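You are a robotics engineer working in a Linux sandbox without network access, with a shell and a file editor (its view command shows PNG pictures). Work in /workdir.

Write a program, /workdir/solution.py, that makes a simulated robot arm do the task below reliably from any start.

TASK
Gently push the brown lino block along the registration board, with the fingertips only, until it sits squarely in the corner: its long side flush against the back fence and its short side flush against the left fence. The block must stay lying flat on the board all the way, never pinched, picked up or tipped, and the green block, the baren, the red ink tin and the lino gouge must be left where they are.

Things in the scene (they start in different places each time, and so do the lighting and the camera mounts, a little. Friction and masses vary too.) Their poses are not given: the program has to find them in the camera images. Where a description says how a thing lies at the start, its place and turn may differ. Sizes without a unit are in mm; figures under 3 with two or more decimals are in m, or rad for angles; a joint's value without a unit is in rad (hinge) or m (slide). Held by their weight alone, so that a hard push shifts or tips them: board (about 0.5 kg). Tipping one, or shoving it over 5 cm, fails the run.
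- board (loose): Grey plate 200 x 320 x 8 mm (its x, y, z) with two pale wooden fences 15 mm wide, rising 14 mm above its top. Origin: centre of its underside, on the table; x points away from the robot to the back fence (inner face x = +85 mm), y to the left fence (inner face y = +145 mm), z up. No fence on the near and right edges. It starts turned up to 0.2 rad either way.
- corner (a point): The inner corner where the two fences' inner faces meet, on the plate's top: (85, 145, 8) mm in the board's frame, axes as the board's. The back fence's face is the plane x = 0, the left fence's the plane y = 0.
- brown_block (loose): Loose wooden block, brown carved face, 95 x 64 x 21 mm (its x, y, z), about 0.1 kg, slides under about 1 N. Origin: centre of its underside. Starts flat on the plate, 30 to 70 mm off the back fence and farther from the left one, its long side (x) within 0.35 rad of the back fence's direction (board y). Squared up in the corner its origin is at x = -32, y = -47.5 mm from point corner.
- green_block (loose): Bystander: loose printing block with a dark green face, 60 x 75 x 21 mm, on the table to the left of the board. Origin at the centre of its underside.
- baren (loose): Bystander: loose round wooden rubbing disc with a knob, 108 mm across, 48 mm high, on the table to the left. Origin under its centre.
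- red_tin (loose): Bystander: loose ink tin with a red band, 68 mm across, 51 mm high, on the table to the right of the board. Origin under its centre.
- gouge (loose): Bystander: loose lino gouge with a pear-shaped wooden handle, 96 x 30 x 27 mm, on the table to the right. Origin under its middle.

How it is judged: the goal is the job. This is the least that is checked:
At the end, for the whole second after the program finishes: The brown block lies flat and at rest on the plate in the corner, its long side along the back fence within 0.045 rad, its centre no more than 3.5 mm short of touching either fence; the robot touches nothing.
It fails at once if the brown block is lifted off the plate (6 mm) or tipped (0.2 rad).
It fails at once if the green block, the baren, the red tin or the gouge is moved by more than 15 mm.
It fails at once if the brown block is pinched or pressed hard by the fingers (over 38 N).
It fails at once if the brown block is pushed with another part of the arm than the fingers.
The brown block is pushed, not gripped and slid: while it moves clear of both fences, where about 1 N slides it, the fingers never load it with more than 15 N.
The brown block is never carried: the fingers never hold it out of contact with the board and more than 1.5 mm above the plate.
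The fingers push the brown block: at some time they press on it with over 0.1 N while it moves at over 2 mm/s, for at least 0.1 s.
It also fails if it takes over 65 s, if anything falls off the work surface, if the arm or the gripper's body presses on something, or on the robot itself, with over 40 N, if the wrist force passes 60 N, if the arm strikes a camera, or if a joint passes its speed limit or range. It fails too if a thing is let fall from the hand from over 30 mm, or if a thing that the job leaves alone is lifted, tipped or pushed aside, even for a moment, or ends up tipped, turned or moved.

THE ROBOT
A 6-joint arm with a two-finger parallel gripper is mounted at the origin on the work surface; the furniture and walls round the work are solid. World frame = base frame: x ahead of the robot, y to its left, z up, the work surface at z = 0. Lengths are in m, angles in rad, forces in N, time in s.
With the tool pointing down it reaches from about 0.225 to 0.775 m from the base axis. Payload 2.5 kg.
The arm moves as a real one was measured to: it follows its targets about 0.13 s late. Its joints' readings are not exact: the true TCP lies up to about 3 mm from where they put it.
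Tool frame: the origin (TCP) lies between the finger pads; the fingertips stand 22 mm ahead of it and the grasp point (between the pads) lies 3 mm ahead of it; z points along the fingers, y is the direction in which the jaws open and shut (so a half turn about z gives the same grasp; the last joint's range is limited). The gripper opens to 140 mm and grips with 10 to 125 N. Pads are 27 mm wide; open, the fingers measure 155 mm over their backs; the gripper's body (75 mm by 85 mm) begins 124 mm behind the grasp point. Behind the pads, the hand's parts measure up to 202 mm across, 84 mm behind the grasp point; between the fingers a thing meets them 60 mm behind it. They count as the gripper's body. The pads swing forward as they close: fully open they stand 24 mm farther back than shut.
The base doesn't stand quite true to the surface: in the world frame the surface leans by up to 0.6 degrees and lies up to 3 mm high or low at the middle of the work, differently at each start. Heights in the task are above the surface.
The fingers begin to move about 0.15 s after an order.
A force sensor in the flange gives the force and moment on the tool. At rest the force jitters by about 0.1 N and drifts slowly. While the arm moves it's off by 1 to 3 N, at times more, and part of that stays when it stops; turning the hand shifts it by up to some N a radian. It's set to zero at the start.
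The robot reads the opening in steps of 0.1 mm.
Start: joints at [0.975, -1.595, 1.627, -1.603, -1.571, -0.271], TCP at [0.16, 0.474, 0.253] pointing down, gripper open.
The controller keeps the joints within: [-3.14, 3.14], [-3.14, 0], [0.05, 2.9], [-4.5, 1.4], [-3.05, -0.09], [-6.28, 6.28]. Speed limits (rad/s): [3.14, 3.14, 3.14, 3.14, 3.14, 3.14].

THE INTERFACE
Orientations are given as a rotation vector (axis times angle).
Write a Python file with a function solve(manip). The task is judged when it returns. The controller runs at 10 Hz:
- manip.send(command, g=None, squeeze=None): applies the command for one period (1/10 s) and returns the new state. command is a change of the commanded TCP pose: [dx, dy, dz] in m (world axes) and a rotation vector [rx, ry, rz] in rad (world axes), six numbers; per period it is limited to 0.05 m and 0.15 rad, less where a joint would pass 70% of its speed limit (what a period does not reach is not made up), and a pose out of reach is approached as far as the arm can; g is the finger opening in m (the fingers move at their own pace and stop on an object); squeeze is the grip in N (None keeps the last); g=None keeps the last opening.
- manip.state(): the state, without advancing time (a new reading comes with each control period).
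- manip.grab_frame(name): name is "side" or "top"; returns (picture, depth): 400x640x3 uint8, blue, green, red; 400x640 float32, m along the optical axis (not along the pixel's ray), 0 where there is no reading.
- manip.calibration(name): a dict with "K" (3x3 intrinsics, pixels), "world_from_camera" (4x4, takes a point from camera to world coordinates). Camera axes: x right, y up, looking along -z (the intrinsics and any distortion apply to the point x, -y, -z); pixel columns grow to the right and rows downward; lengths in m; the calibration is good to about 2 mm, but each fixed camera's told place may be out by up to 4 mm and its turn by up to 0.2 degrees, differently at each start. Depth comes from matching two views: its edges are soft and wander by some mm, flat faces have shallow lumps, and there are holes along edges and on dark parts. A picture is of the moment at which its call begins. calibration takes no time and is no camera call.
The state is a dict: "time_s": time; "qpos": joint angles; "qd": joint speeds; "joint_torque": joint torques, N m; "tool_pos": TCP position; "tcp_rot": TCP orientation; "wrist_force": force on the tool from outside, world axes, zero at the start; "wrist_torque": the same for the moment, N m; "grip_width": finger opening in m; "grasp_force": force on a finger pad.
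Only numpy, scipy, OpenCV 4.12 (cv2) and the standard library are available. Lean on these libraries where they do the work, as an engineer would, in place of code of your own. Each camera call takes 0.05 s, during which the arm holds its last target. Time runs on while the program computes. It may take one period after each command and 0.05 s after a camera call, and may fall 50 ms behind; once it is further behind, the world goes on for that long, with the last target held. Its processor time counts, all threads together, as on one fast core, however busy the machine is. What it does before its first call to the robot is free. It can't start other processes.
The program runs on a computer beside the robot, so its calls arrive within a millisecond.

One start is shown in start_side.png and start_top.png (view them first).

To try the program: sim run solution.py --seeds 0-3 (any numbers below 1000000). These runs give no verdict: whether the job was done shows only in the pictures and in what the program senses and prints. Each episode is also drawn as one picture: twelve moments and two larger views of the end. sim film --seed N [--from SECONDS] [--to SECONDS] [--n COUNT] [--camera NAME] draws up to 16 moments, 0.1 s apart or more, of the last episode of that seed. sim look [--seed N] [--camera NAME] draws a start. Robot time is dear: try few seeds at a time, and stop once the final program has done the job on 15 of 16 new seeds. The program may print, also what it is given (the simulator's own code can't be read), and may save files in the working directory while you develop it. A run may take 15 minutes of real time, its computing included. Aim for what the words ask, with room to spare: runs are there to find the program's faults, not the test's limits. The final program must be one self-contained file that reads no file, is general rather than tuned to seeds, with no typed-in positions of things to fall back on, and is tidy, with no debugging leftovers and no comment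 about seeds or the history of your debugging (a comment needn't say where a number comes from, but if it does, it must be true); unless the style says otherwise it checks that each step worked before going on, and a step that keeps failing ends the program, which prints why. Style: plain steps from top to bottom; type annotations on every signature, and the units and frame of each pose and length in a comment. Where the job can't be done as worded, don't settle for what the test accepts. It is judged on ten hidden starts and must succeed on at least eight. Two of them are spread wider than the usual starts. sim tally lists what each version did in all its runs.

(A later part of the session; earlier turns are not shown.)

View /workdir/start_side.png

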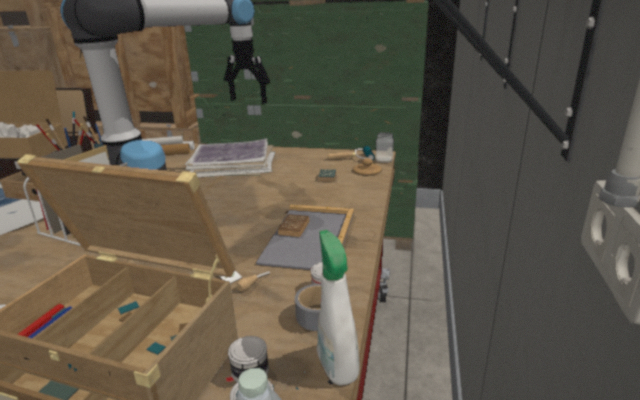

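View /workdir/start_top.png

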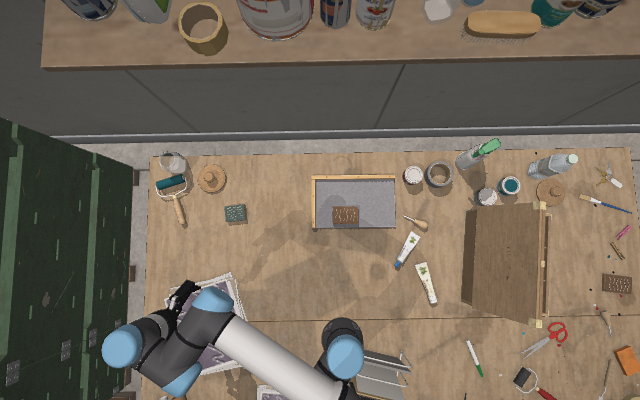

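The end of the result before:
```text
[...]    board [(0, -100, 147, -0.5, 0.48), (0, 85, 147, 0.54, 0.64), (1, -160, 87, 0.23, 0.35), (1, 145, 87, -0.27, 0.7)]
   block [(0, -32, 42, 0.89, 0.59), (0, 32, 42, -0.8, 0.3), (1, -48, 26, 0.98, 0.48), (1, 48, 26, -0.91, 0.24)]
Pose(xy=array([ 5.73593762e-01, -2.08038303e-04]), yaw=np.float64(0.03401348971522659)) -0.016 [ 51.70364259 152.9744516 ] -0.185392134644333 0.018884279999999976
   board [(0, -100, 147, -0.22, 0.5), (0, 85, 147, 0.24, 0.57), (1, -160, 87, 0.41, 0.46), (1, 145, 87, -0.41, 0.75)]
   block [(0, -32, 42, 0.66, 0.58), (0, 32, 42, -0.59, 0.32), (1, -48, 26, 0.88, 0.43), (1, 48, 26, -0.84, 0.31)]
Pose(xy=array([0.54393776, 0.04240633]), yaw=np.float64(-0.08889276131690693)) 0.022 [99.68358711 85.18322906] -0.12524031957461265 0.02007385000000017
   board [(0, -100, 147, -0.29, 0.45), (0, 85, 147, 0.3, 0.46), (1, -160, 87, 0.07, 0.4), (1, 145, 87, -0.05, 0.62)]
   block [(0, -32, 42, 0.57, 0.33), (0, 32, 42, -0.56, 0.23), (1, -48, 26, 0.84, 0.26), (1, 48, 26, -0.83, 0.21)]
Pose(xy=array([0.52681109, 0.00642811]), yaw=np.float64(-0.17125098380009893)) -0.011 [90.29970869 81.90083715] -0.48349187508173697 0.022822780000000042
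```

```bash
cd /workdir; cat vision.py > exp1.py; cat >> exp1.py <<'E'
import pickle
LOG=[]
class Arm:
    def __init__(s,m):
        s.m=m; st=m.state(); s.p=np.array(st['tool_pos']); R=Rotation.from_rotvec(st['tcp_rot']).as_matrix(); s.yaw=np.arctan2(R[1,0],R[0,0]); s.g=None; s.tag=''
    def step(s,p,yaw):
        st=s.m.send([*(p-s.p),0,0,yaw-s.yaw],g=s.g); s.p=np.array(p); s.yaw=yaw
        LOG.append((s.tag,s.p.copy(),yaw,st)); return st
    def move(s,p,yaw,v=.25,w=1.0):
        p=np.array(p);p0,y0=s.p.copy(),s.yaw
        n=int(np.ceil(15*max(np.linalg.norm(p-p0)/v,abs(yaw-y0)/w)))+2
        for i in range(1,n+1):
            t=i/n;t=t*t*(3-2*t); s.step(p0+t*(p-p0),y0+t*(yaw-y0))
    def line(s,p,yaw,v):
        p=np.array(p);p0,y0=s.p.copy(),s.yaw
        n=int(np.ceil(10*np.linalg.norm(p-p0)/v))
        for i in range(1,n+1):
            t=i/n; s.step(p0+t*(p-p0),y0+t*(yaw-y0))
    def hold(s,n):
        for _ in range(n): st=s.step(s.p,s.yaw)
        return st
def solve(manip):
    a=Arm(manip)
    def look():
        v=TopView(manip);b,g=find_board(v);k=find_block(v,b,g)
        print(round(manip.state()['time_s'],1),b,(CORNER-BLOCK_HALF-b.to_local(k.xy))*1e3,k.yaw-b.yaw); return b,k
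    def away(b):
        a.tag='away';a.move([*a.p[:2],.09],a.yaw); c=b.xy/np.linalg.norm(b.xy)*.29; a.move([*c,.12],a.yaw); a.hold(3)
    try:
        b,k=look(); a.g=.05
        kl=b.to_local(k.xy)
        spot=b.to_world(np.array([0.0,kl[1]-.11 if kl[1]>-.02 else kl[1]+.11]))
        a.tag='go';a.move([*spot,.13],b.yaw); a.move([*spot,.042],b.yaw); a.tag='probe';f0=a.hold(4)['wrist_force']
        while a.p[2]>.018:
            st=a.step(a.p-[0,0,.0006],a.yaw)
            if st['wrist_force'][2]-f0[2]>4: break
        z=st['tool_pos'][2]; a.hold(2); print('z',z); z+=.007
        a.tag='go';a.move([*spot,.08],b.yaw)
        s=k.to_world(np.array([-.032-.0135-.015,0])); a.move([*s,.08],k.yaw); a.move([*s,z],k.yaw,.1); a.tag='push';a.hold(3)
        a.line([*k.to_world(np.array([-.0455,0])),z],k.yaw,.025)
        e=b.to_world(np.array([.085-.064-.0135-.012,kl[1]]))
        a.line([*e,z],b.yaw,.025); a.tag='creep'
        a.line([*(e+b.axes()[0]*.02),z],b.yaw,.005); a.tag='stop';a.hold(5)
        a.tag='back';a.move([*(a.p[:2]-b.axes()[0]*.008),z],a.yaw,.05);a.hold(3)
        away(b); b,k=look(); a.g=.028
        s=k.to_world(np.array([0,-.0475-.0135-.015])); a.tag='go';a.move([*s,.08],b.yaw+np.pi/2); a.move([*s,z],a.yaw,.1); a.tag='push';a.hold(3)
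        e=b.to_world(np.array([b.to_local(k.xy)[0],.145-.095-.0135-.012]))
        a.line([*e,z],a.yaw,.025); a.tag='creep'
        a.line([*(e+b.axes()[1]*.02),z],a.yaw,.005); a.tag='stop';a.hold(5)
        a.tag='back';a.move([*(a.p[:2]-b.axes()[1]*.008),z],a.yaw,.05);a.hold(3)
        away(b); b,k=look()
    finally:
        pickle.dump((LOG,b.xy,b.yaw),open('data/log.pkl','wb'))
E
sim run exp1.py --seeds 0 --film; cat > pl.py <<'E'
import pickle,numpy as np
L,xy,yaw=pickle.load(open('data/log.pkl','rb'))
c,s=np.cos(yaw),np.sin(yaw);R=np.array([[c,s,0],[-s,c,0],[0,0,1]]);o=np.r_[xy,0]
np.set_printoptions(precision=2,suppress=True,linewidth=200,floatmode='fixed')
for t,p,y,st in L:
    if t not in('go','away'): print(t,round(st['time_s'],1),R@(p-o)*1e3,R@(st['tool_pos']-p)*1e3,R@st['wrist_force'],R@st['wrist_torque'],round(st['grasp_force'],2),round(st['grip_width']*1e3,1))
E
python3 pl.py > log.txt; wc log.txt; head -150 log.txt
```

```bash
cd /workdir; tail -n +151 log.txt; ls pics
```

```text
seed 0: ran (40.05 s)
  peaks (forces smoothed over 0.04 s; joint_speed as a share of its limit): {'wrist_N': 16.04, 'joint_speed': 0.26}
  printed:
       board [(0, -100, 147, -0.76, 0.41), (0, 85, 147, 0.79, 0.52), (1, -160, 87, 0.19, 0.46), (1, 145, 87, -0.17, 0.35)]
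       block [(0, -32, 42, 0.05, 0.41), (0, 32, 42, -0.04, 0.35), (1, -48, 26, 0.42, 0.31), (1, 48, 26, -0.45, 0.48)]
    0.1 Pose(xy=array([ 0.52810045, -0.04993634]), yaw=np.float64(-0.1966429835307166)) [81.28402085 79.03935855] 0.2576184671730644
    z 0.027998657602394644
       board [(0, -100, 147, -0.62, 0.43), (0, 85, 97, 1.08, 0.6), (1, -160, 87, 0.16, 0.43), (1, 145, 87, -0.15, 0.38)]
       block [(0, -32, 42, 0.0, 0.51), (1, -48, 26, 0.4, 0.36), (1, 48, 26, -0.39, 0.27)]
    23.1 Pose(xy=array([ 0.53928003, -0.05142607]), yaw=np.float64(-0.20757109252225261)) [1.71792408e-03 7.92729527e+01] 0.005109522331371963
       board [(0, -100, 147, -0.56, 0.47), (0, 85, 101, 0.9, 0.58), (1, -160, 87, 0.05, 0.49), (1, 145, 57, -0.08, 0.39)]
       block [(0, -32, 42, 0.01, 0.51), (1, -48, 26, 0.0, 0.38)]
    38.8 Pose(xy=array([ 0.54141158, -0.04464026]), yaw=np.float64(-0.19062380035009507)) [-0.47028016  0.04410129] -0.005174601017406688
seed 0 drawn, picture: /workdir/pics/film_7_0.png
1 run
  212  3618 21444 log.txt
probe 5.7 [-12.62 -99.26  42.00] [-0.11  0.03  1.93] [ 8.50 -8.05 -0.04] [-0.26 -0.31 -0.11] 0.0 50.0
probe 5.8 [-12.62 -99.26  42.00] [-0.10  0.02  0.34] [ 9.57 -8.24 -0.10] [-0.26 -0.33 -0.11] 0.0 50.0
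probe 5.8 [-12.62 -99.26  42.00] [-0.03  0.01  0.06] [ 9.25 -7.92 -0.18] [-0.25 -0.31 -0.10] 0.0 50.0
probe 6.0 [-12.62 -99.26  42.00] [-0.01  0.01  0.01] [ 9.48 -7.94 -0.12] [-0.26 -0.32 -0.10] 0.0 50.0
probe 6.0 [-12.62 -99.26  41.40] [ 0.01 -0.01  0.53] [ 9.15 -8.06  0.17] [-0.26 -0.32 -0.11] 0.0 50.0
probe 6.2 [-12.62 -99.26  40.80] [ 0.01 -0.01  0.70] [ 9.49 -7.80 -0.19] [-0.26 -0.32 -0.10] 0.0 50.0
probe 6.2 [-12.62 -99.26  40.20] [0.01 0.00 0.74] [ 9.06 -8.01 -0.08] [-0.26 -0.32 -0.11] 0.0 50.0
probe 6.3 [-12.62 -99.26  39.60] [0.01 0.00 0.74] [ 9.26 -7.64  0.32] [-0.25 -0.32 -0.11] 0.0 50.0
probe 6.5 [-12.62 -99.26  39.00] [0.00 0.00 0.74] [ 9.06 -7.74  0.03] [-0.26 -0.31 -0.11] 0.0 50.0
probe 6.5 [-12.62 -99.26  38.40] [ 0.00 -0.00  0.74] [ 8.95 -8.30  0.04] [-0.27 -0.32 -0.10] 0.0 50.0
probe 6.7 [-12.62 -99.26  37.80] [ 0.00 -0.00  0.75] [ 9.15 -7.97 -0.18] [-0.26 -0.31 -0.11] 0.0 50.0
probe 6.8 [-12.62 -99.26  37.20] [0.00 0.00 0.75] [ 9.21 -7.50  0.42] [-0.26 -0.31 -0.11] 0.0 50.0
probe 6.8 [-12.62 -99.26  36.60] [-0.00 -0.00  0.74] [ 9.36 -7.78  0.14] [-0.25 -0.30 -0.10] 0.0 50.0
probe 7.0 [-12.62 -99.26  36.00] [0.00 0.00 0.74] [ 8.63 -7.74  0.50] [-0.26 -0.30 -0.10] 0.0 50.0
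probe 7.0 [-12.62 -99.26  35.40] [-0.00  0.00  0.74] [ 9.07 -8.36  0.17] [-0.26 -0.30 -0.10] 0.0 50.0
probe 7.2 [-12.62 -99.26  34.80] [-0.00  0.00  0.74] [ 8.73 -7.80  0.19] [-0.26 -0.30 -0.10] 0.0 50.0
probe 7.2 [-12.62 -99.26  34.20] [-0.00 -0.00  0.74] [ 8.99 -7.79 -0.58] [-0.26 -0.31 -0.10] 0.0 50.0
probe 7.3 [-12.62 -99.26  33.60] [-0.00  0.00  0.74] [ 9.53 -7.62  0.32] [-0.27 -0.32 -0.11] 0.0 50.0
probe 7.5 [-12.62 -99.26  33.00] [-0.00  0.00  0.74] [ 9.55 -8.15 -0.08] [-0.28 -0.32 -0.10] 0.0 50.0
probe 7.5 [-12.62 -99.26  32.40] [-0.00  0.00  0.74] [ 9.47 -7.64  0.20] [-0.25 -0.33 -0.11] 0.0 50.0
probe 7.7 [-12.62 -99.26  31.80] [-0.00  0.00  0.74] [ 9.43 -7.97  0.01] [-0.25 -0.33 -0.11] 0.0 50.0
probe 7.8 [-12.62 -99.26  31.20] [0.00 0.00 0.74] [ 9.13 -7.57 -0.34] [-0.25 -0.33 -0.11] 0.0 50.0
probe 7.8 [-12.62 -99.26  30.60] [0.00 0.00 0.74] [ 9.50 -7.80 -0.04] [-0.25 -0.33 -0.12] 0.0 50.0
probe 8.0 [-12.62 -99.26  30.00] [0.00 0.00 0.74] [ 9.34 -7.64  0.04] [-0.25 -0.32 -0.10] 0.0 50.0
probe 8.1 [-12.62 -99.26  29.40] [0.00 0.00 0.74] [ 9.38 -7.30 -0.29] [-0.25 -0.32 -0.10] 0.0 50.0
probe 8.2 [-12.62 -99.26  28.80] [ 0.00 -0.00  0.75] [ 9.08 -7.66  0.24] [-0.25 -0.32 -0.10] 0.0 50.0
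probe 8.2 [-12.62 -99.26  28.20] [-0.00 -0.00  0.74] [ 9.14 -8.40  0.60] [-0.27 -0.30 -0.10] 0.0 50.0
probe 8.3 [-12.62 -99.26  27.60] [-0.00  0.00  0.74] [ 8.77 -8.62  0.95] [-0.27 -0.31 -0.11] 0.0 50.0
probe 8.4 [-12.62 -99.26  27.00] [ 0.14 -0.01  1.00] [ 6.12 -7.26 10.51] [ 0.21  0.67 -0.03] 4.87 50.0
probe 8.6 [-12.62 -99.26  27.00] [ 0.44 -0.07  0.93] [ 5.23 -7.11 14.89] [0.44 1.00 0.01] 7.46 50.0
probe 8.7 [-12.62 -99.26  27.00] [ 0.53 -0.08  0.92] [ 5.43 -7.44 15.57] [0.47 1.05 0.02] 7.83 50.0
push 11.2 [-98.83  -4.15  35.00] [-0.09  0.01  0.78] [ 8.27 -5.77 -0.32] [-0.19 -0.27 -0.08] 0.0 50.0
push 11.3 [-98.83  -4.15  35.00] [-0.04  0.01  0.15] [ 7.93 -5.73 -0.31] [-0.19 -0.27 -0.08] 0.0 50.0
push 11.4 [-98.83  -4.15  35.00] [-0.01  0.00  0.03] [ 7.86 -5.65 -0.28] [-0.19 -0.28 -0.08] 0.0 50.0
push 11.6 [-96.41  -3.53  35.00] [-2.09 -0.53 -0.00] [ 8.18 -5.30 -0.07] [-0.19 -0.24 -0.08] 0.0 50.0
push 11.7 [-93.99  -2.91  35.00] [-2.79 -0.71  0.02] [ 8.37 -5.54  0.68] [-0.19 -0.27 -0.09] 0.0 50.0
push 11.8 [-91.57  -2.29  35.00] [-2.95 -0.76  0.01] [ 8.78 -6.59  0.06] [-0.19 -0.27 -0.08] 0.0 50.0
push 11.8 [-89.15  -1.66  35.00] [-2.99 -0.77  0.01] [ 8.16 -6.31  0.04] [-0.20 -0.29 -0.09] 0.0 50.0
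push 11.9 [-86.73  -1.04  35.00] [-2.99 -0.78  0.01] [ 9.45 -5.84 -0.71] [-0.18 -0.30 -0.08] 0.0 50.0
push 12.1 [-84.31  -0.42  35.00] [-3.00 -0.78  0.00] [ 7.91 -5.70 -0.82] [-0.19 -0.28 -0.08] 0.0 50.0
push 12.2 [-81.88  -0.02  35.00] [-3.03 -0.58 -0.01] [ 8.90 -5.76 -0.37] [-0.19 -0.22 -0.08] 0.11 50.0
push 12.2 [-79.46   0.38  35.00] [-3.04 -0.51 -0.02] [ 7.85 -4.90 -0.10] [-0.18 -0.20 -0.08] 0.1 50.0
push 12.3 [-77.04   0.78  35.00] [-3.04 -0.50 -0.02] [ 8.37 -5.31 -0.36] [-0.18 -0.21 -0.08] 0.09 50.0
push 12.4 [-74.61   1.18  35.00] [-3.04 -0.49 -0.02] [ 7.47 -5.94  0.07] [-0.19 -0.22 -0.08] 0.09 50.0
push 12.6 [-72.19   1.58  35.00] [-3.04 -0.50 -0.02] [ 8.12 -5.48  0.31] [-0.19 -0.22 -0.08] 0.09 50.0
push 12.7 [-69.77   1.98  35.00] [-3.04 -0.50 -0.02] [ 8.43 -5.79 -0.06] [-0.20 -0.23 -0.09] 0.09 50.0
push 12.8 [-67.34   2.38  35.00] [-3.04 -0.49 -0.03] [ 7.50 -6.38  0.43] [-0.19 -0.21 -0.08] 0.09 50.0
push 12.8 [-64.92   2.78  35.00] [-3.04 -0.49 -0.02] [ 7.79 -6.43 -0.03] [-0.20 -0.23 -0.08] 0.09 50.0
push 12.9 [-62.50   3.18  35.00] [-3.04 -0.50 -0.03] [ 8.31 -7.01 -0.09] [-0.22 -0.24 -0.09] 0.09 50.0
push 13.1 [-60.07   3.58  35.00] [-3.04 -0.50 -0.02] [ 8.65 -6.69 -0.14] [-0.21 -0.24 -0.09] 0.09 50.0
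push 13.2 [-57.65   3.97  35.00] [-3.04 -0.49 -0.02] [ 9.13 -6.64 -0.54] [-0.21 -0.23 -0.10] 0.09 50.0
push 13.2 [-55.23   4.37  35.00] [-3.05 -0.50 -0.03] [ 8.17 -6.65 -0.51] [-0.23 -0.22 -0.09] 0.09 50.0
push 13.3 [-52.80   4.77  35.00] [-3.05 -0.49 -0.03] [ 8.69 -6.62  0.18] [-0.22 -0.22 -0.09] 0.09 50.0
push 13.4 [-50.38   5.17  35.00] [-3.04 -0.50 -0.02] [ 7.69 -5.99  0.49] [-0.22 -0.22 -0.09] 0.09 50.0
push 13.6 [-47.96   5.57  35.00] [-3.04 -0.50 -0.02] [ 8.26 -6.35 -0.51] [-0.22 -0.23 -0.09] 0.09 50.0
push 13.7 [-45.53   5.97  35.00] [-3.04 -0.49 -0.03] [ 8.07 -7.13 -0.93] [-0.25 -0.23 -0.09] 0.09 50.0
push 13.8 [-43.11   6.37  35.00] [-3.04 -0.49 -0.02] [ 8.47 -6.71 -0.19] [-0.23 -0.25 -0.10] 0.09 50.0
push 13.8 [-40.69   6.77  35.00] [-3.04 -0.50 -0.02] [ 8.04 -6.93  0.25] [-0.22 -0.22 -0.09] 0.09 50.0
push 13.9 [-38.26   7.17  35.00] [-3.04 -0.49 -0.03] [ 7.15 -7.31  0.04] [-0.23 -0.21 -0.09] 0.09 50.0
push 14.1 [-35.84   7.57  35.00] [-3.04 -0.49 -0.02] [ 7.97 -6.66 -0.30] [-0.23 -0.23 -0.09] 0.09 50.0
push 14.2 [-33.42   7.97  35.00] [-3.04 -0.49 -0.03] [ 8.16 -6.35 -0.37] [-0.24 -0.23 -0.10] 0.09 50.0
push 14.2 [-30.99   8.37  35.00] [-3.03 -0.50 -0.02] [ 8.72 -7.36 -0.19] [-0.24 -0.24 -0.10] 0.09 50.0
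push 14.3 [-28.57   8.77  35.00] [-3.04 -0.49 -0.02] [ 8.92 -7.42 -0.38] [-0.24 -0.24 -0.10] 0.09 50.0
push 14.4 [-26.15   9.17  35.00] [-3.04 -0.50 -0.03] [ 8.42 -7.66 -0.62] [-0.26 -0.24 -0.11] 0.09 50.0
push 14.6 [-23.73   9.57  35.00] [-3.04 -0.50 -0.02] [ 8.49 -7.74 -0.51] [-0.27 -0.22 -0.10] 0.09 50.0
push 14.7 [-21.30   9.97  35.00] [-3.04 -0.49 -0.03] [ 8.62 -7.94 -0.61] [-0.25 -0.24 -0.10] 0.09 50.0
push 14.8 [-18.88  10.37  35.00] [-3.04 -0.49 -0.03] [ 8.51 -8.28 -0.33] [-0.26 -0.23 -0.10] 0.09 50.0
push 14.8 [-16.46  10.77  35.00] [-3.04 -0.49 -0.03] [ 8.45 -8.21 -0.67] [-0.27 -0.24 -0.10] 0.09 50.0
creep 14.9 [-15.97  10.76  35.00] [-1.36 -0.15 -0.02] [ 8.60 -8.02 -0.67] [-0.25 -0.27 -0.10] 0.08 50.0
creep 15.1 [-15.48  10.76  35.00] [-0.78 -0.03 -0.03] [ 8.62 -8.38  0.49] [-0.27 -0.24 -0.11] 0.12 50.0
creep 15.2 [-14.99  10.76  35.00] [-0.67 -0.00 -0.02] [ 7.64 -8.16 -0.12] [-0.28 -0.21 -0.10] 0.11 50.0
creep 15.2 [-14.50  10.75  35.00] [-0.65  0.01 -0.02] [ 8.57 -7.94  0.26] [-0.27 -0.22 -0.10] 0.1 50.0
creep 15.3 [-14.02  10.75  35.00] [-0.64  0.00 -0.02] [ 8.75 -8.56 -0.12] [-0.27 -0.23 -0.10] 0.1 50.0
creep 15.4 [-13.53  10.75  35.00] [-0.64  0.00 -0.03] [ 8.83 -7.79 -0.21] [-0.27 -0.23 -0.11] 0.1 50.0
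creep 15.6 [-13.04  10.74  35.00] [-0.64  0.01 -0.03] [ 8.56 -8.85 -0.81] [-0.28 -0.23 -0.11] 0.1 50.0
creep 15.7 [-12.55  10.74  35.00] [-0.65  0.01 -0.03] [ 9.51 -8.45 -0.63] [-0.27 -0.25 -0.10] 0.09 50.0
creep 15.8 [-12.07  10.74  35.00] [-0.64  0.00 -0.03] [ 9.48 -8.01 -0.66] [-0.26 -0.25 -0.11] 0.09 50.0
creep 15.8 [-11.58  10.74  35.00] [-0.65  0.00 -0.04] [ 8.54 -7.73 -0.24] [-0.26 -0.23 -0.11] 0.09 50.0
creep 15.9 [-11.09  10.73  35.00] [-0.65  0.01 -0.03] [ 8.63 -7.28 -0.45] [-0.26 -0.24 -0.10] 0.09 50.0
creep 16.1 [-10.60  10.73  35.00] [-0.65  0.01 -0.03] [ 8.39 -7.93 -0.48] [-0.26 -0.23 -0.10] 0.09 50.0
creep 16.1 [-10.11  10.73  35.00] [-0.65  0.01 -0.03] [ 8.60 -7.88 -0.66] [-0.25 -0.23 -0.10] 0.09 50.0
creep 16.2 [-9.63 10.72 35.00] [-0.64  0.00 -0.03] [ 8.82 -8.04 -0.28] [-0.26 -0.23 -0.10] 0.09 50.0
creep 16.4 [-9.14 10.72 35.00] [-0.65  0.00 -0.03] [ 8.33 -8.05 -0.03] [-0.27 -0.22 -0.10] 0.09 50.0
creep 16.4 [-8.65 10.72 35.00] [-0.64  0.01 -0.03] [ 8.43 -8.03 -0.54] [-0.26 -0.23 -0.10] 0.09 50.0
creep 16.6 [-8.16 10.72 35.00] [-0.64  0.01 -0.03] [ 8.53 -7.41 -0.35] [-0.26 -0.24 -0.11] 0.09 50.0
creep 16.6 [-7.68 10.71 35.00] [-0.70 -0.00 -0.05] [ 7.42 -7.79  0.62] [-0.27  0.13 -0.08] 0.63 50.0
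creep 16.8 [-7.19 10.71 35.00] [-0.72 -0.00 -0.04] [ 7.21 -7.63  0.22] [-0.30  0.09 -0.08] 0.58 50.0
creep 16.9 [-6.70 10.71 35.00] [-0.73 -0.00 -0.05] [ 7.63 -7.78  0.41] [-0.30  0.09 -0.08] 0.58 50.0
creep 16.9 [-6.21 10.70 35.00] [-0.73 -0.00 -0.05] [ 8.06 -8.56  0.11] [-0.32  0.07 -0.09] 0.57 50.0
creep 17.1 [-5.72 10.70 35.00] [-0.73 -0.00 -0.04] [ 8.08 -8.43  0.56] [-0.31  0.07 -0.09] 0.57 50.0
creep 17.1 [-5.24 10.70 35.00] [-0.73 -0.00 -0.05] [ 7.36 -8.45  0.45] [-0.30  0.08 -0.08] 0.57 50.0
creep 17.2 [-4.75 10.69 35.00] [-0.73 -0.00 -0.05] [ 7.04 -8.19  0.29] [-0.31  0.08 -0.08] 0.57 50.0
creep 17.4 [-4.26 10.69 35.00] [-0.73 -0.00 -0.05] [ 7.97 -8.41 -0.17] [-0.32  0.07 -0.08] 0.57 50.0
creep 17.4 [-3.77 10.69 35.00] [-0.73 -0.00 -0.05] [ 7.52 -8.72  0.14] [-0.33  0.08 -0.08] 0.57 50.0
creep 17.6 [-3.28 10.69 35.00] [-0.74 -0.00 -0.06] [ 7.84 -8.46 -0.64] [-0.34  0.07 -0.08] 0.56 50.0
creep 17.6 [-2.80 10.68 35.00] [-0.74 -0.00 -0.06] [ 7.50 -8.68 -0.92] [-0.34  0.08 -0.08] 0.56 50.0
creep 17.8 [-2.31 10.68 35.00] [-0.74 -0.00 -0.06] [ 7.22 -8.12 -0.37] [-0.30  0.09 -0.08] 0.56 50.0
creep 17.9 [-1.82 10.68 35.00] [-0.74 -0.00 -0.06] [ 7.29 -7.58 -0.68] [-0.29  0.09 -0.09] 0.57 50.0
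creep 17.9 [-1.33 10.67 35.00] [-0.75  0.01 -0.07] [ 7.49 -7.51  0.18] [-0.26  0.09 -0.11] 0.59 50.0
creep 18.1 [-0.85 10.67 35.00] [-0.75  0.01 -0.07] [ 7.99 -7.86  0.46] [-0.25  0.08 -0.12] 0.58 50.0
creep 18.1 [-0.36 10.67 35.00] [-0.75  0.02 -0.07] [ 8.05 -7.87  0.18] [-0.25  0.08 -0.12] 0.58 50.0
creep 18.2 [ 0.13 10.67 35.00] [-0.75  0.01 -0.07] [ 7.32 -8.40  0.07] [-0.26  0.09 -0.12] 0.58 50.0
creep 18.4 [ 0.62 10.66 35.00] [-0.75  0.02 -0.07] [ 7.96 -8.38 -0.20] [-0.27  0.08 -0.12] 0.58 50.0
creep 18.4 [ 1.11 10.66 35.00] [-0.75  0.02 -0.07] [ 7.53 -8.47  0.22] [-0.27  0.09 -0.11] 0.58 50.0
creep 18.6 [ 1.59 10.66 35.00] [-0.75  0.02 -0.08] [ 7.87 -7.92  0.48] [-0.26  0.08 -0.12] 0.57 50.0
creep 18.6 [ 2.08 10.65 35.00] [-0.75  0.02 -0.07] [ 7.67 -7.67 -0.44] [-0.26  0.09 -0.11] 0.57 50.0
creep 18.8 [ 2.57 10.65 35.00] [-0.76  0.02 -0.08] [ 7.61 -8.09 -0.18] [-0.27  0.09 -0.12] 0.57 50.0
creep 18.9 [ 3.06 10.65 35.00] [-0.76  0.02 -0.08] [ 7.72 -8.04 -0.10] [-0.26  0.08 -0.12] 0.57 50.0
creep 18.9 [ 3.54 10.64 35.00] [-0.76  0.02 -0.09] [ 8.18 -8.00 -0.47] [-0.26  0.06 -0.12] 0.56 50.0
stop 19.1 [ 3.54 10.64 35.00] [-0.34  0.02 -0.08] [ 8.59 -8.38 -0.14] [-0.27  0.04 -0.12] 0.55 50.0
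stop 19.1 [ 3.54 10.64 35.00] [-0.19  0.01 -0.08] [ 8.56 -8.08 -0.19] [-0.27  0.07 -0.12] 0.56 50.0
stop 19.2 [ 3.54 10.64 35.00] [-0.17  0.01 -0.09] [ 8.13 -7.92 -0.07] [-0.26  0.07 -0.12] 0.57 50.0
stop 19.4 [ 3.54 10.64 35.00] [-0.15  0.01 -0.08] [ 8.08 -8.00 -0.19] [-0.27  0.06 -0.12] 0.56 50.0
stop 19.4 [ 3.54 10.64 35.00] [-0.16  0.01 -0.08] [ 7.81 -8.09  0.07] [-0.27  0.07 -0.12] 0.57 50.0
back 19.6 [ 2.71 10.65 35.00] [ 0.62 -0.01 -0.06] [ 9.20 -8.12 -0.74] [-0.25 -0.31 -0.11] 0.03 50.0
back 19.6 [ 0.73 10.66 35.00] [ 1.96 -0.05 -0.01] [ 9.22 -7.53  0.23] [-0.25 -0.33 -0.11] 0.0 50.0
back 19.8 [-1.64 10.68 35.00] [ 2.68 -0.03 -0.01] [ 8.87 -8.18 -0.08] [-0.26 -0.32 -0.10] 0.0 50.0
back 19.9 [-3.62 10.69 35.00] [ 2.55 -0.02 -0.01] [ 8.82 -8.39 -0.66] [-0.26 -0.31 -0.10] 0.0 50.0
back 19.9 [-4.46 10.69 35.00] [ 1.48 -0.01 -0.00] [ 8.87 -8.48  0.20] [-0.26 -0.29 -0.11] 0.0 50.0
back 20.1 [-4.46 10.69 35.00] [0.41 0.00 0.01] [ 8.90 -7.90 -0.42] [-0.25 -0.30 -0.10] 0.0 50.0
back 20.1 [-4.46 10.69 35.00] [0.10 0.00 0.01] [ 9.65 -7.84  0.20] [-0.25 -0.30 -0.11] 0.0 50.0
back 20.2 [-4.46 10.69 35.00] [ 0.02 -0.00  0.01] [ 9.22 -7.49 -0.01] [-0.25 -0.31 -0.11] 0.0 50.0
push 26.7 [ 51.59 -65.74  35.00] [-0.09  0.01  0.75] [-1.56  0.46 -0.44] [0.02 0.05 0.00] 0.0 27.9
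push 26.8 [ 51.59 -65.74  35.00] [-0.04  0.01  0.14] [-1.17 -0.50 -0.17] [0.00 0.03 0.01] 0.0 27.9
push 26.9 [ 51.59 -65.74  35.00] [-0.02 -0.00  0.02] [-1.33 -0.69  0.07] [-0.00  0.04  0.01] 0.0 27.9
push 27.0 [ 51.62 -63.24  35.00] [-0.03 -2.16 -0.00] [-1.80 -0.28  0.37] [-0.02  0.04  0.00] 0.0 27.9
push 27.1 [ 51.65 -60.75  35.00] [-0.04 -2.90 -0.00] [-0.38  0.13 -0.37] [-0.00  0.03  0.00] 0.0 27.9
push 27.2 [ 51.68 -58.26  35.00] [-0.04 -3.06 -0.00] [-1.91 -0.51  0.12] [ 0.01  0.05 -0.01] 0.0 27.9
push 27.3 [ 51.71 -55.76  35.00] [-0.03 -3.08  0.00] [-0.64 -0.32 -1.23] [-0.00  0.03  0.00] 0.0 27.9
push 27.4 [ 51.75 -53.27  35.00] [-0.04 -3.08  0.00] [-0.97 -0.03  0.08] [ 0.02  0.03 -0.00] 0.0 27.9
push 27.5 [ 51.78 -50.78  35.00] [-0.03 -3.09 -0.00] [-1.29  0.64  0.33] [0.02 0.05 0.00] 0.0 27.9
push 27.6 [ 51.81 -48.28  35.00] [-0.04 -3.09  0.00] [-1.55  0.08  0.04] [0.02 0.05 0.00] 0.0 27.9
push 27.7 [ 51.84 -45.79  35.00] [-0.03 -3.12  0.00] [-1.34 -0.60 -0.38] [-0.08  0.07  0.01] 0.13 27.9
push 27.8 [ 51.87 -43.30  35.00] [-0.03 -3.12  0.01] [-1.47 -0.18  0.22] [-0.09  0.08  0.02] 0.13 27.9
push 27.9 [ 51.90 -40.81  35.00] [-0.03 -3.13  0.02] [-1.17 -0.75  0.02] [-0.07  0.08  0.01] 0.14 27.9
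push 28.0 [ 51.93 -38.31  35.00] [-0.02 -3.13  0.02] [-1.45 -0.40  0.32] [-0.09  0.10  0.01] 0.15 27.9
push 28.1 [ 51.96 -35.82  35.00] [-0.03 -3.13  0.02] [-0.78 -0.43  0.53] [-0.09  0.07  0.01] 0.15 27.9
push 28.2 [ 51.99 -33.33  35.00] [-0.03 -3.13  0.02] [-1.80 -0.52 -0.61] [-0.09  0.07  0.01] 0.15 27.9
push 28.3 [ 52.02 -30.83  35.00] [-0.02 -3.13  0.03] [-1.62  0.19  0.34] [-0.08  0.07  0.01] 0.14 27.9
push 28.4 [ 52.05 -28.34  35.00] [-0.02 -3.13  0.03] [-1.39 -0.44  0.60] [-0.08  0.06  0.00] 0.14 27.9
push 28.5 [ 52.08 -25.85  35.00] [-0.02 -3.13  0.02] [-1.65 -1.14  0.14] [-0.09  0.06  0.00] 0.14 27.9
push 28.6 [ 52.11 -23.36  35.00] [-0.02 -3.13  0.03] [-0.90 -0.08 -0.59] [-0.08  0.06  0.00] 0.14 27.9
push 28.7 [ 52.14 -20.86  35.00] [-0.02 -3.13  0.02] [-1.18 -0.26  0.56] [-0.08  0.07  0.01] 0.15 27.9
push 28.8 [ 52.17 -18.37  35.00] [-0.02 -3.13  0.02] [-1.28 -0.51  0.28] [-0.08  0.07  0.00] 0.15 27.9
push 28.9 [ 52.20 -15.88  35.00] [-0.02 -3.13  0.03] [-1.39 -1.12  0.44] [-0.09  0.07  0.01] 0.14 27.9
push 29.0 [ 52.23 -13.38  35.00] [-0.02 -3.13  0.03] [-0.44 -0.50  0.67] [-0.09  0.06  0.01] 0.14 27.9
push 29.1 [ 52.26 -10.89  35.00] [-0.02 -3.13  0.02] [-1.07 -0.55  0.52] [-0.10  0.06  0.02] 0.14 27.9
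push 29.2 [52.29 -8.40 35.00] [-0.02 -3.13  0.02] [-1.20 -1.16  0.27] [-0.08  0.07  0.01] 0.14 27.9
push 29.3 [52.32 -5.90 35.00] [-0.02 -3.13  0.02] [-1.57 -0.65  0.16] [-0.08  0.06  0.01] 0.14 27.9
push 29.4 [52.35 -3.41 35.00] [-0.02 -3.13  0.02] [-1.68 -0.78  0.21] [-0.09  0.06  0.01] 0.15 27.9
```

```text
push 29.5 [52.39 -0.92 35.00] [-0.02 -3.13  0.02] [-1.97  0.32  0.48] [-0.10  0.07  0.02] 0.15 27.9
push 29.6 [52.42  1.57 35.00] [-0.02 -3.13  0.02] [-1.89 -0.40 -0.72] [-0.09  0.07  0.01] 0.14 27.9
push 29.7 [52.45  4.07 35.00] [-0.02 -3.13  0.02] [-0.60 -0.40 -0.93] [-0.09  0.05  0.01] 0.14 27.9
push 29.8 [52.48  6.56 35.00] [-0.02 -3.13  0.02] [-1.81  0.11  0.34] [-0.06  0.07  0.01] 0.14 27.9
push 29.9 [52.51  9.05 35.00] [-0.02 -3.13  0.03] [-1.46  0.14 -0.74] [-0.08  0.09  0.01] 0.14 27.9
push 30.0 [52.54 11.55 35.00] [-0.02 -3.13  0.02] [-1.33 -0.29 -0.60] [-0.09  0.07  0.02] 0.15 27.9
push 30.1 [52.57 14.04 35.00] [-0.02 -3.13  0.03] [-1.60 -0.93  0.82] [-0.09  0.07  0.01] 0.14 27.9
push 30.2 [52.60 16.53 35.00] [-0.02 -3.13  0.02] [-1.45 -0.54 -0.05] [-0.08  0.07  0.01] 0.14 27.9
creep 30.3 [52.61 17.02 35.00] [-0.00 -1.38  0.03] [-0.78 -0.25 -0.06] [-0.06  0.06  0.01] 0.13 27.9
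creep 30.4 [52.62 17.51 35.00] [ 0.00 -0.79  0.02] [-0.86 -0.22  0.02] [-0.08  0.06  0.00] 0.14 27.9
creep 30.5 [52.62 17.99 35.00] [ 0.00 -0.67  0.03] [-0.81 -0.26  0.01] [-0.08  0.05  0.01] 0.14 27.9
creep 30.6 [52.63 18.48 35.00] [ 0.01 -0.65  0.02] [-0.81 -0.75  0.53] [-0.09  0.05  0.01] 0.14 27.9
creep 30.7 [52.64 18.97 35.00] [ 0.01 -0.65  0.03] [-1.38 -0.15  0.31] [-0.08  0.06  0.01] 0.14 27.9
creep 30.8 [52.65 19.46 35.00] [ 0.01 -0.65  0.02] [-1.42 -0.42  0.05] [-0.08  0.07  0.01] 0.15 27.9
creep 30.9 [52.66 19.95 35.00] [ 0.01 -0.65  0.03] [-1.30 -0.57  0.66] [-0.09  0.07  0.02] 0.15 27.9
creep 31.0 [52.66 20.43 35.00] [ 0.00 -0.65  0.02] [-1.45 -0.79  0.63] [-0.09  0.07  0.01] 0.15 27.9
creep 31.1 [52.67 20.92 35.00] [ 0.00 -0.65  0.02] [-1.54 -0.52  0.85] [-0.09  0.08  0.01] 0.14 27.9
creep 31.2 [52.68 21.41 35.00] [ 0.01 -0.65  0.03] [-1.08 -0.29  0.31] [-0.08  0.06  0.01] 0.14 27.9
creep 31.3 [52.69 21.90 35.00] [ 0.00 -0.64  0.02] [-1.23 -0.23  0.29] [-0.09  0.05  0.01] 0.15 27.9
creep 31.4 [52.70 22.38 35.00] [ 0.01 -0.65  0.02] [-1.19 -0.50  0.18] [-0.08  0.05  0.01] 0.15 27.9
creep 31.5 [52.71 22.87 35.00] [ 0.00 -0.65  0.02] [-1.36 -0.32  0.22] [-0.09  0.07  0.01] 0.15 27.9
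creep 31.6 [52.71 23.36 35.00] [ 0.00 -0.65  0.02] [-1.36 -0.79  0.13] [-0.09  0.07  0.02] 0.14 27.9
creep 31.7 [52.72 23.85 35.00] [ 0.01 -0.65  0.03] [-1.14 -0.27  0.12] [-0.08  0.06  0.01] 0.14 27.9
creep 31.8 [52.73 24.34 35.00] [ 0.01 -0.65  0.02] [-1.21 -0.82  0.55] [-0.09  0.07  0.01] 0.15 27.9
creep 31.9 [52.74 24.82 35.00] [ 0.00 -0.64  0.02] [-1.28 -0.54 -0.24] [-0.09  0.06  0.01] 0.15 27.9
creep 32.0 [52.75 25.31 35.00] [-0.00 -0.65  0.02] [-1.06 -0.25  0.09] [-0.08  0.06  0.00] 0.15 27.9
creep 32.1 [52.76 25.80 35.00] [ 0.01 -0.64  0.03] [-1.21 -0.39 -0.00] [-0.08  0.06  0.01] 0.14 27.9
creep 32.2 [52.76 26.29 35.00] [ 0.01 -0.65  0.03] [-1.24 -0.46  0.24] [-0.09  0.07  0.01] 0.14 27.9
creep 32.3 [52.77 26.77 35.00] [ 0.01 -0.64  0.03] [-0.84 -0.46  0.29] [-0.08  0.07  0.01] 0.15 27.9
creep 32.4 [52.78 27.26 35.00] [ 0.00 -0.65  0.03] [-1.54  0.21  0.18] [-0.08  0.06  0.00] 0.15 27.9
creep 32.5 [52.79 27.75 35.00] [ 0.00 -0.64  0.02] [-1.73  0.23  0.21] [-0.09  0.07  0.01] 0.15 27.9
creep 32.6 [52.80 28.24 35.00] [ 0.01 -0.65  0.02] [-1.52 -0.92  0.42] [-0.10  0.07  0.02] 0.14 27.9
creep 32.7 [52.81 28.72 35.00] [ 0.00 -0.64  0.02] [-1.10 -0.52  0.45] [-0.09  0.07  0.01] 0.14 27.9
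creep 32.8 [52.81 29.21 35.00] [ 0.01 -0.65  0.02] [-1.47 -0.67  0.25] [-0.10  0.09  0.01] 0.15 27.9
creep 32.9 [52.82 29.70 35.00] [ 0.01 -0.74  0.03] [-2.10 -1.41  0.76] [-0.42  0.13  0.03] 0.62 27.9
creep 33.0 [52.83 30.19 35.00] [ 0.01 -0.77  0.04] [-1.82 -1.51  1.13] [-0.38  0.12  0.03] 0.59 27.9
creep 33.1 [52.84 30.68 35.00] [ 0.01 -0.77  0.04] [-1.78 -1.02  1.19] [-0.38  0.11  0.02] 0.59 27.9
creep 33.2 [52.85 31.16 35.00] [ 0.02 -0.77  0.04] [-1.36 -1.41  0.72] [-0.38  0.10  0.03] 0.59 27.9
creep 33.3 [52.85 31.65 35.00] [ 0.02 -0.78  0.04] [-1.19 -1.06  0.35] [-0.37  0.09  0.02] 0.59 27.9
creep 33.4 [52.86 32.14 35.00] [ 0.02 -0.78  0.04] [-1.24 -0.84  0.50] [-0.38  0.09  0.03] 0.6 27.9
creep 33.5 [52.87 32.63 35.00] [ 0.03 -0.78  0.05] [-1.30 -0.88  0.71] [-0.38  0.09  0.02] 0.6 27.9
creep 33.6 [52.88 33.11 35.00] [ 0.03 -0.78  0.05] [-0.85 -1.51  0.06] [-0.38  0.09  0.03] 0.6 27.9
creep 33.7 [52.89 33.60 35.00] [ 0.03 -0.78  0.05] [-1.03 -1.07  0.61] [-0.38  0.09  0.03] 0.6 27.9
creep 33.8 [52.90 34.09 35.00] [ 0.03 -0.78  0.05] [-0.87 -1.24  0.48] [-0.38  0.09  0.02] 0.6 27.9
creep 33.9 [52.90 34.58 35.00] [ 0.03 -0.78  0.05] [-1.03 -1.70  0.90] [-0.40  0.10  0.03] 0.6 27.9
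creep 34.0 [52.91 35.07 35.00] [ 0.03 -0.78  0.06] [-0.98 -1.86  0.91] [-0.40  0.09  0.03] 0.6 27.9
creep 34.1 [52.92 35.55 35.00] [ 0.03 -0.78  0.05] [-1.37 -1.48  0.48] [-0.39  0.10  0.03] 0.61 27.9
creep 34.2 [52.93 36.04 35.00] [ 0.03 -0.78  0.05] [-1.28 -1.31  0.30] [-0.39  0.09  0.03] 0.61 27.9
creep 34.3 [52.94 36.53 35.00] [ 0.04 -0.78  0.06] [-1.32 -1.48  0.41] [-0.39  0.10  0.03] 0.61 27.9
stop 34.4 [52.94 36.53 35.00] [ 0.04 -0.35  0.05] [-0.79 -1.44  0.15] [-0.38  0.08  0.03] 0.6 27.9
stop 34.5 [52.94 36.53 35.00] [ 0.04 -0.21  0.06] [-1.11 -1.57  0.91] [-0.39  0.08  0.03] 0.61 27.9
stop 34.6 [52.94 36.53 35.00] [ 0.04 -0.18  0.06] [-1.20 -1.55  0.74] [-0.40  0.10  0.03] 0.61 27.9
stop 34.7 [52.94 36.53 35.00] [ 0.04 -0.17  0.05] [-1.02 -1.42  0.76] [-0.40  0.10  0.03] 0.61 27.9
stop 34.8 [52.94 36.53 35.00] [ 0.04 -0.18  0.06] [-1.38 -1.34  0.54] [-0.40  0.09  0.03] 0.61 27.9
back 34.9 [52.92 35.70 35.00] [0.06 0.51 0.05] [-1.34 -1.23  0.50] [-0.19  0.04  0.01] 0.3 27.9
back 35.0 [52.89 33.71 35.00] [0.04 1.95 0.01] [-1.19 -0.02 -0.65] [0.04 0.04 0.01] 0.0 27.9
back 35.1 [52.85 31.35 35.00] [0.05 2.69 0.00] [-0.44  0.13  0.10] [0.03 0.03 0.00] 0.0 27.9
back 35.2 [52.82 29.36 35.00] [ 0.04  2.56 -0.00] [-1.83  0.37 -0.07] [0.01 0.05 0.00] 0.0 27.9
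back 35.3 [52.80 28.53 35.00] [ 0.02  1.48 -0.01] [-2.20 -0.17  0.45] [-0.00  0.04 -0.00] 0.0 27.9
back 35.4 [52.80 28.53 35.00] [ 0.01  0.39 -0.00] [-1.19 -0.23 -0.46] [-0.00  0.04  0.00] 0.0 27.9
back 35.5 [52.80 28.53 35.00] [0.00 0.07 0.00] [-1.17 -0.18  0.05] [0.00 0.04 0.00] 0.0 27.9
back 35.6 [52.80 28.53 35.00] [0.00 0.02 0.00] [-1.42 -0.18  0.01] [0.00 0.04 0.01] 0.0 27.9
film_7_0.png
```

View /workdir/pics/film_7_0.png

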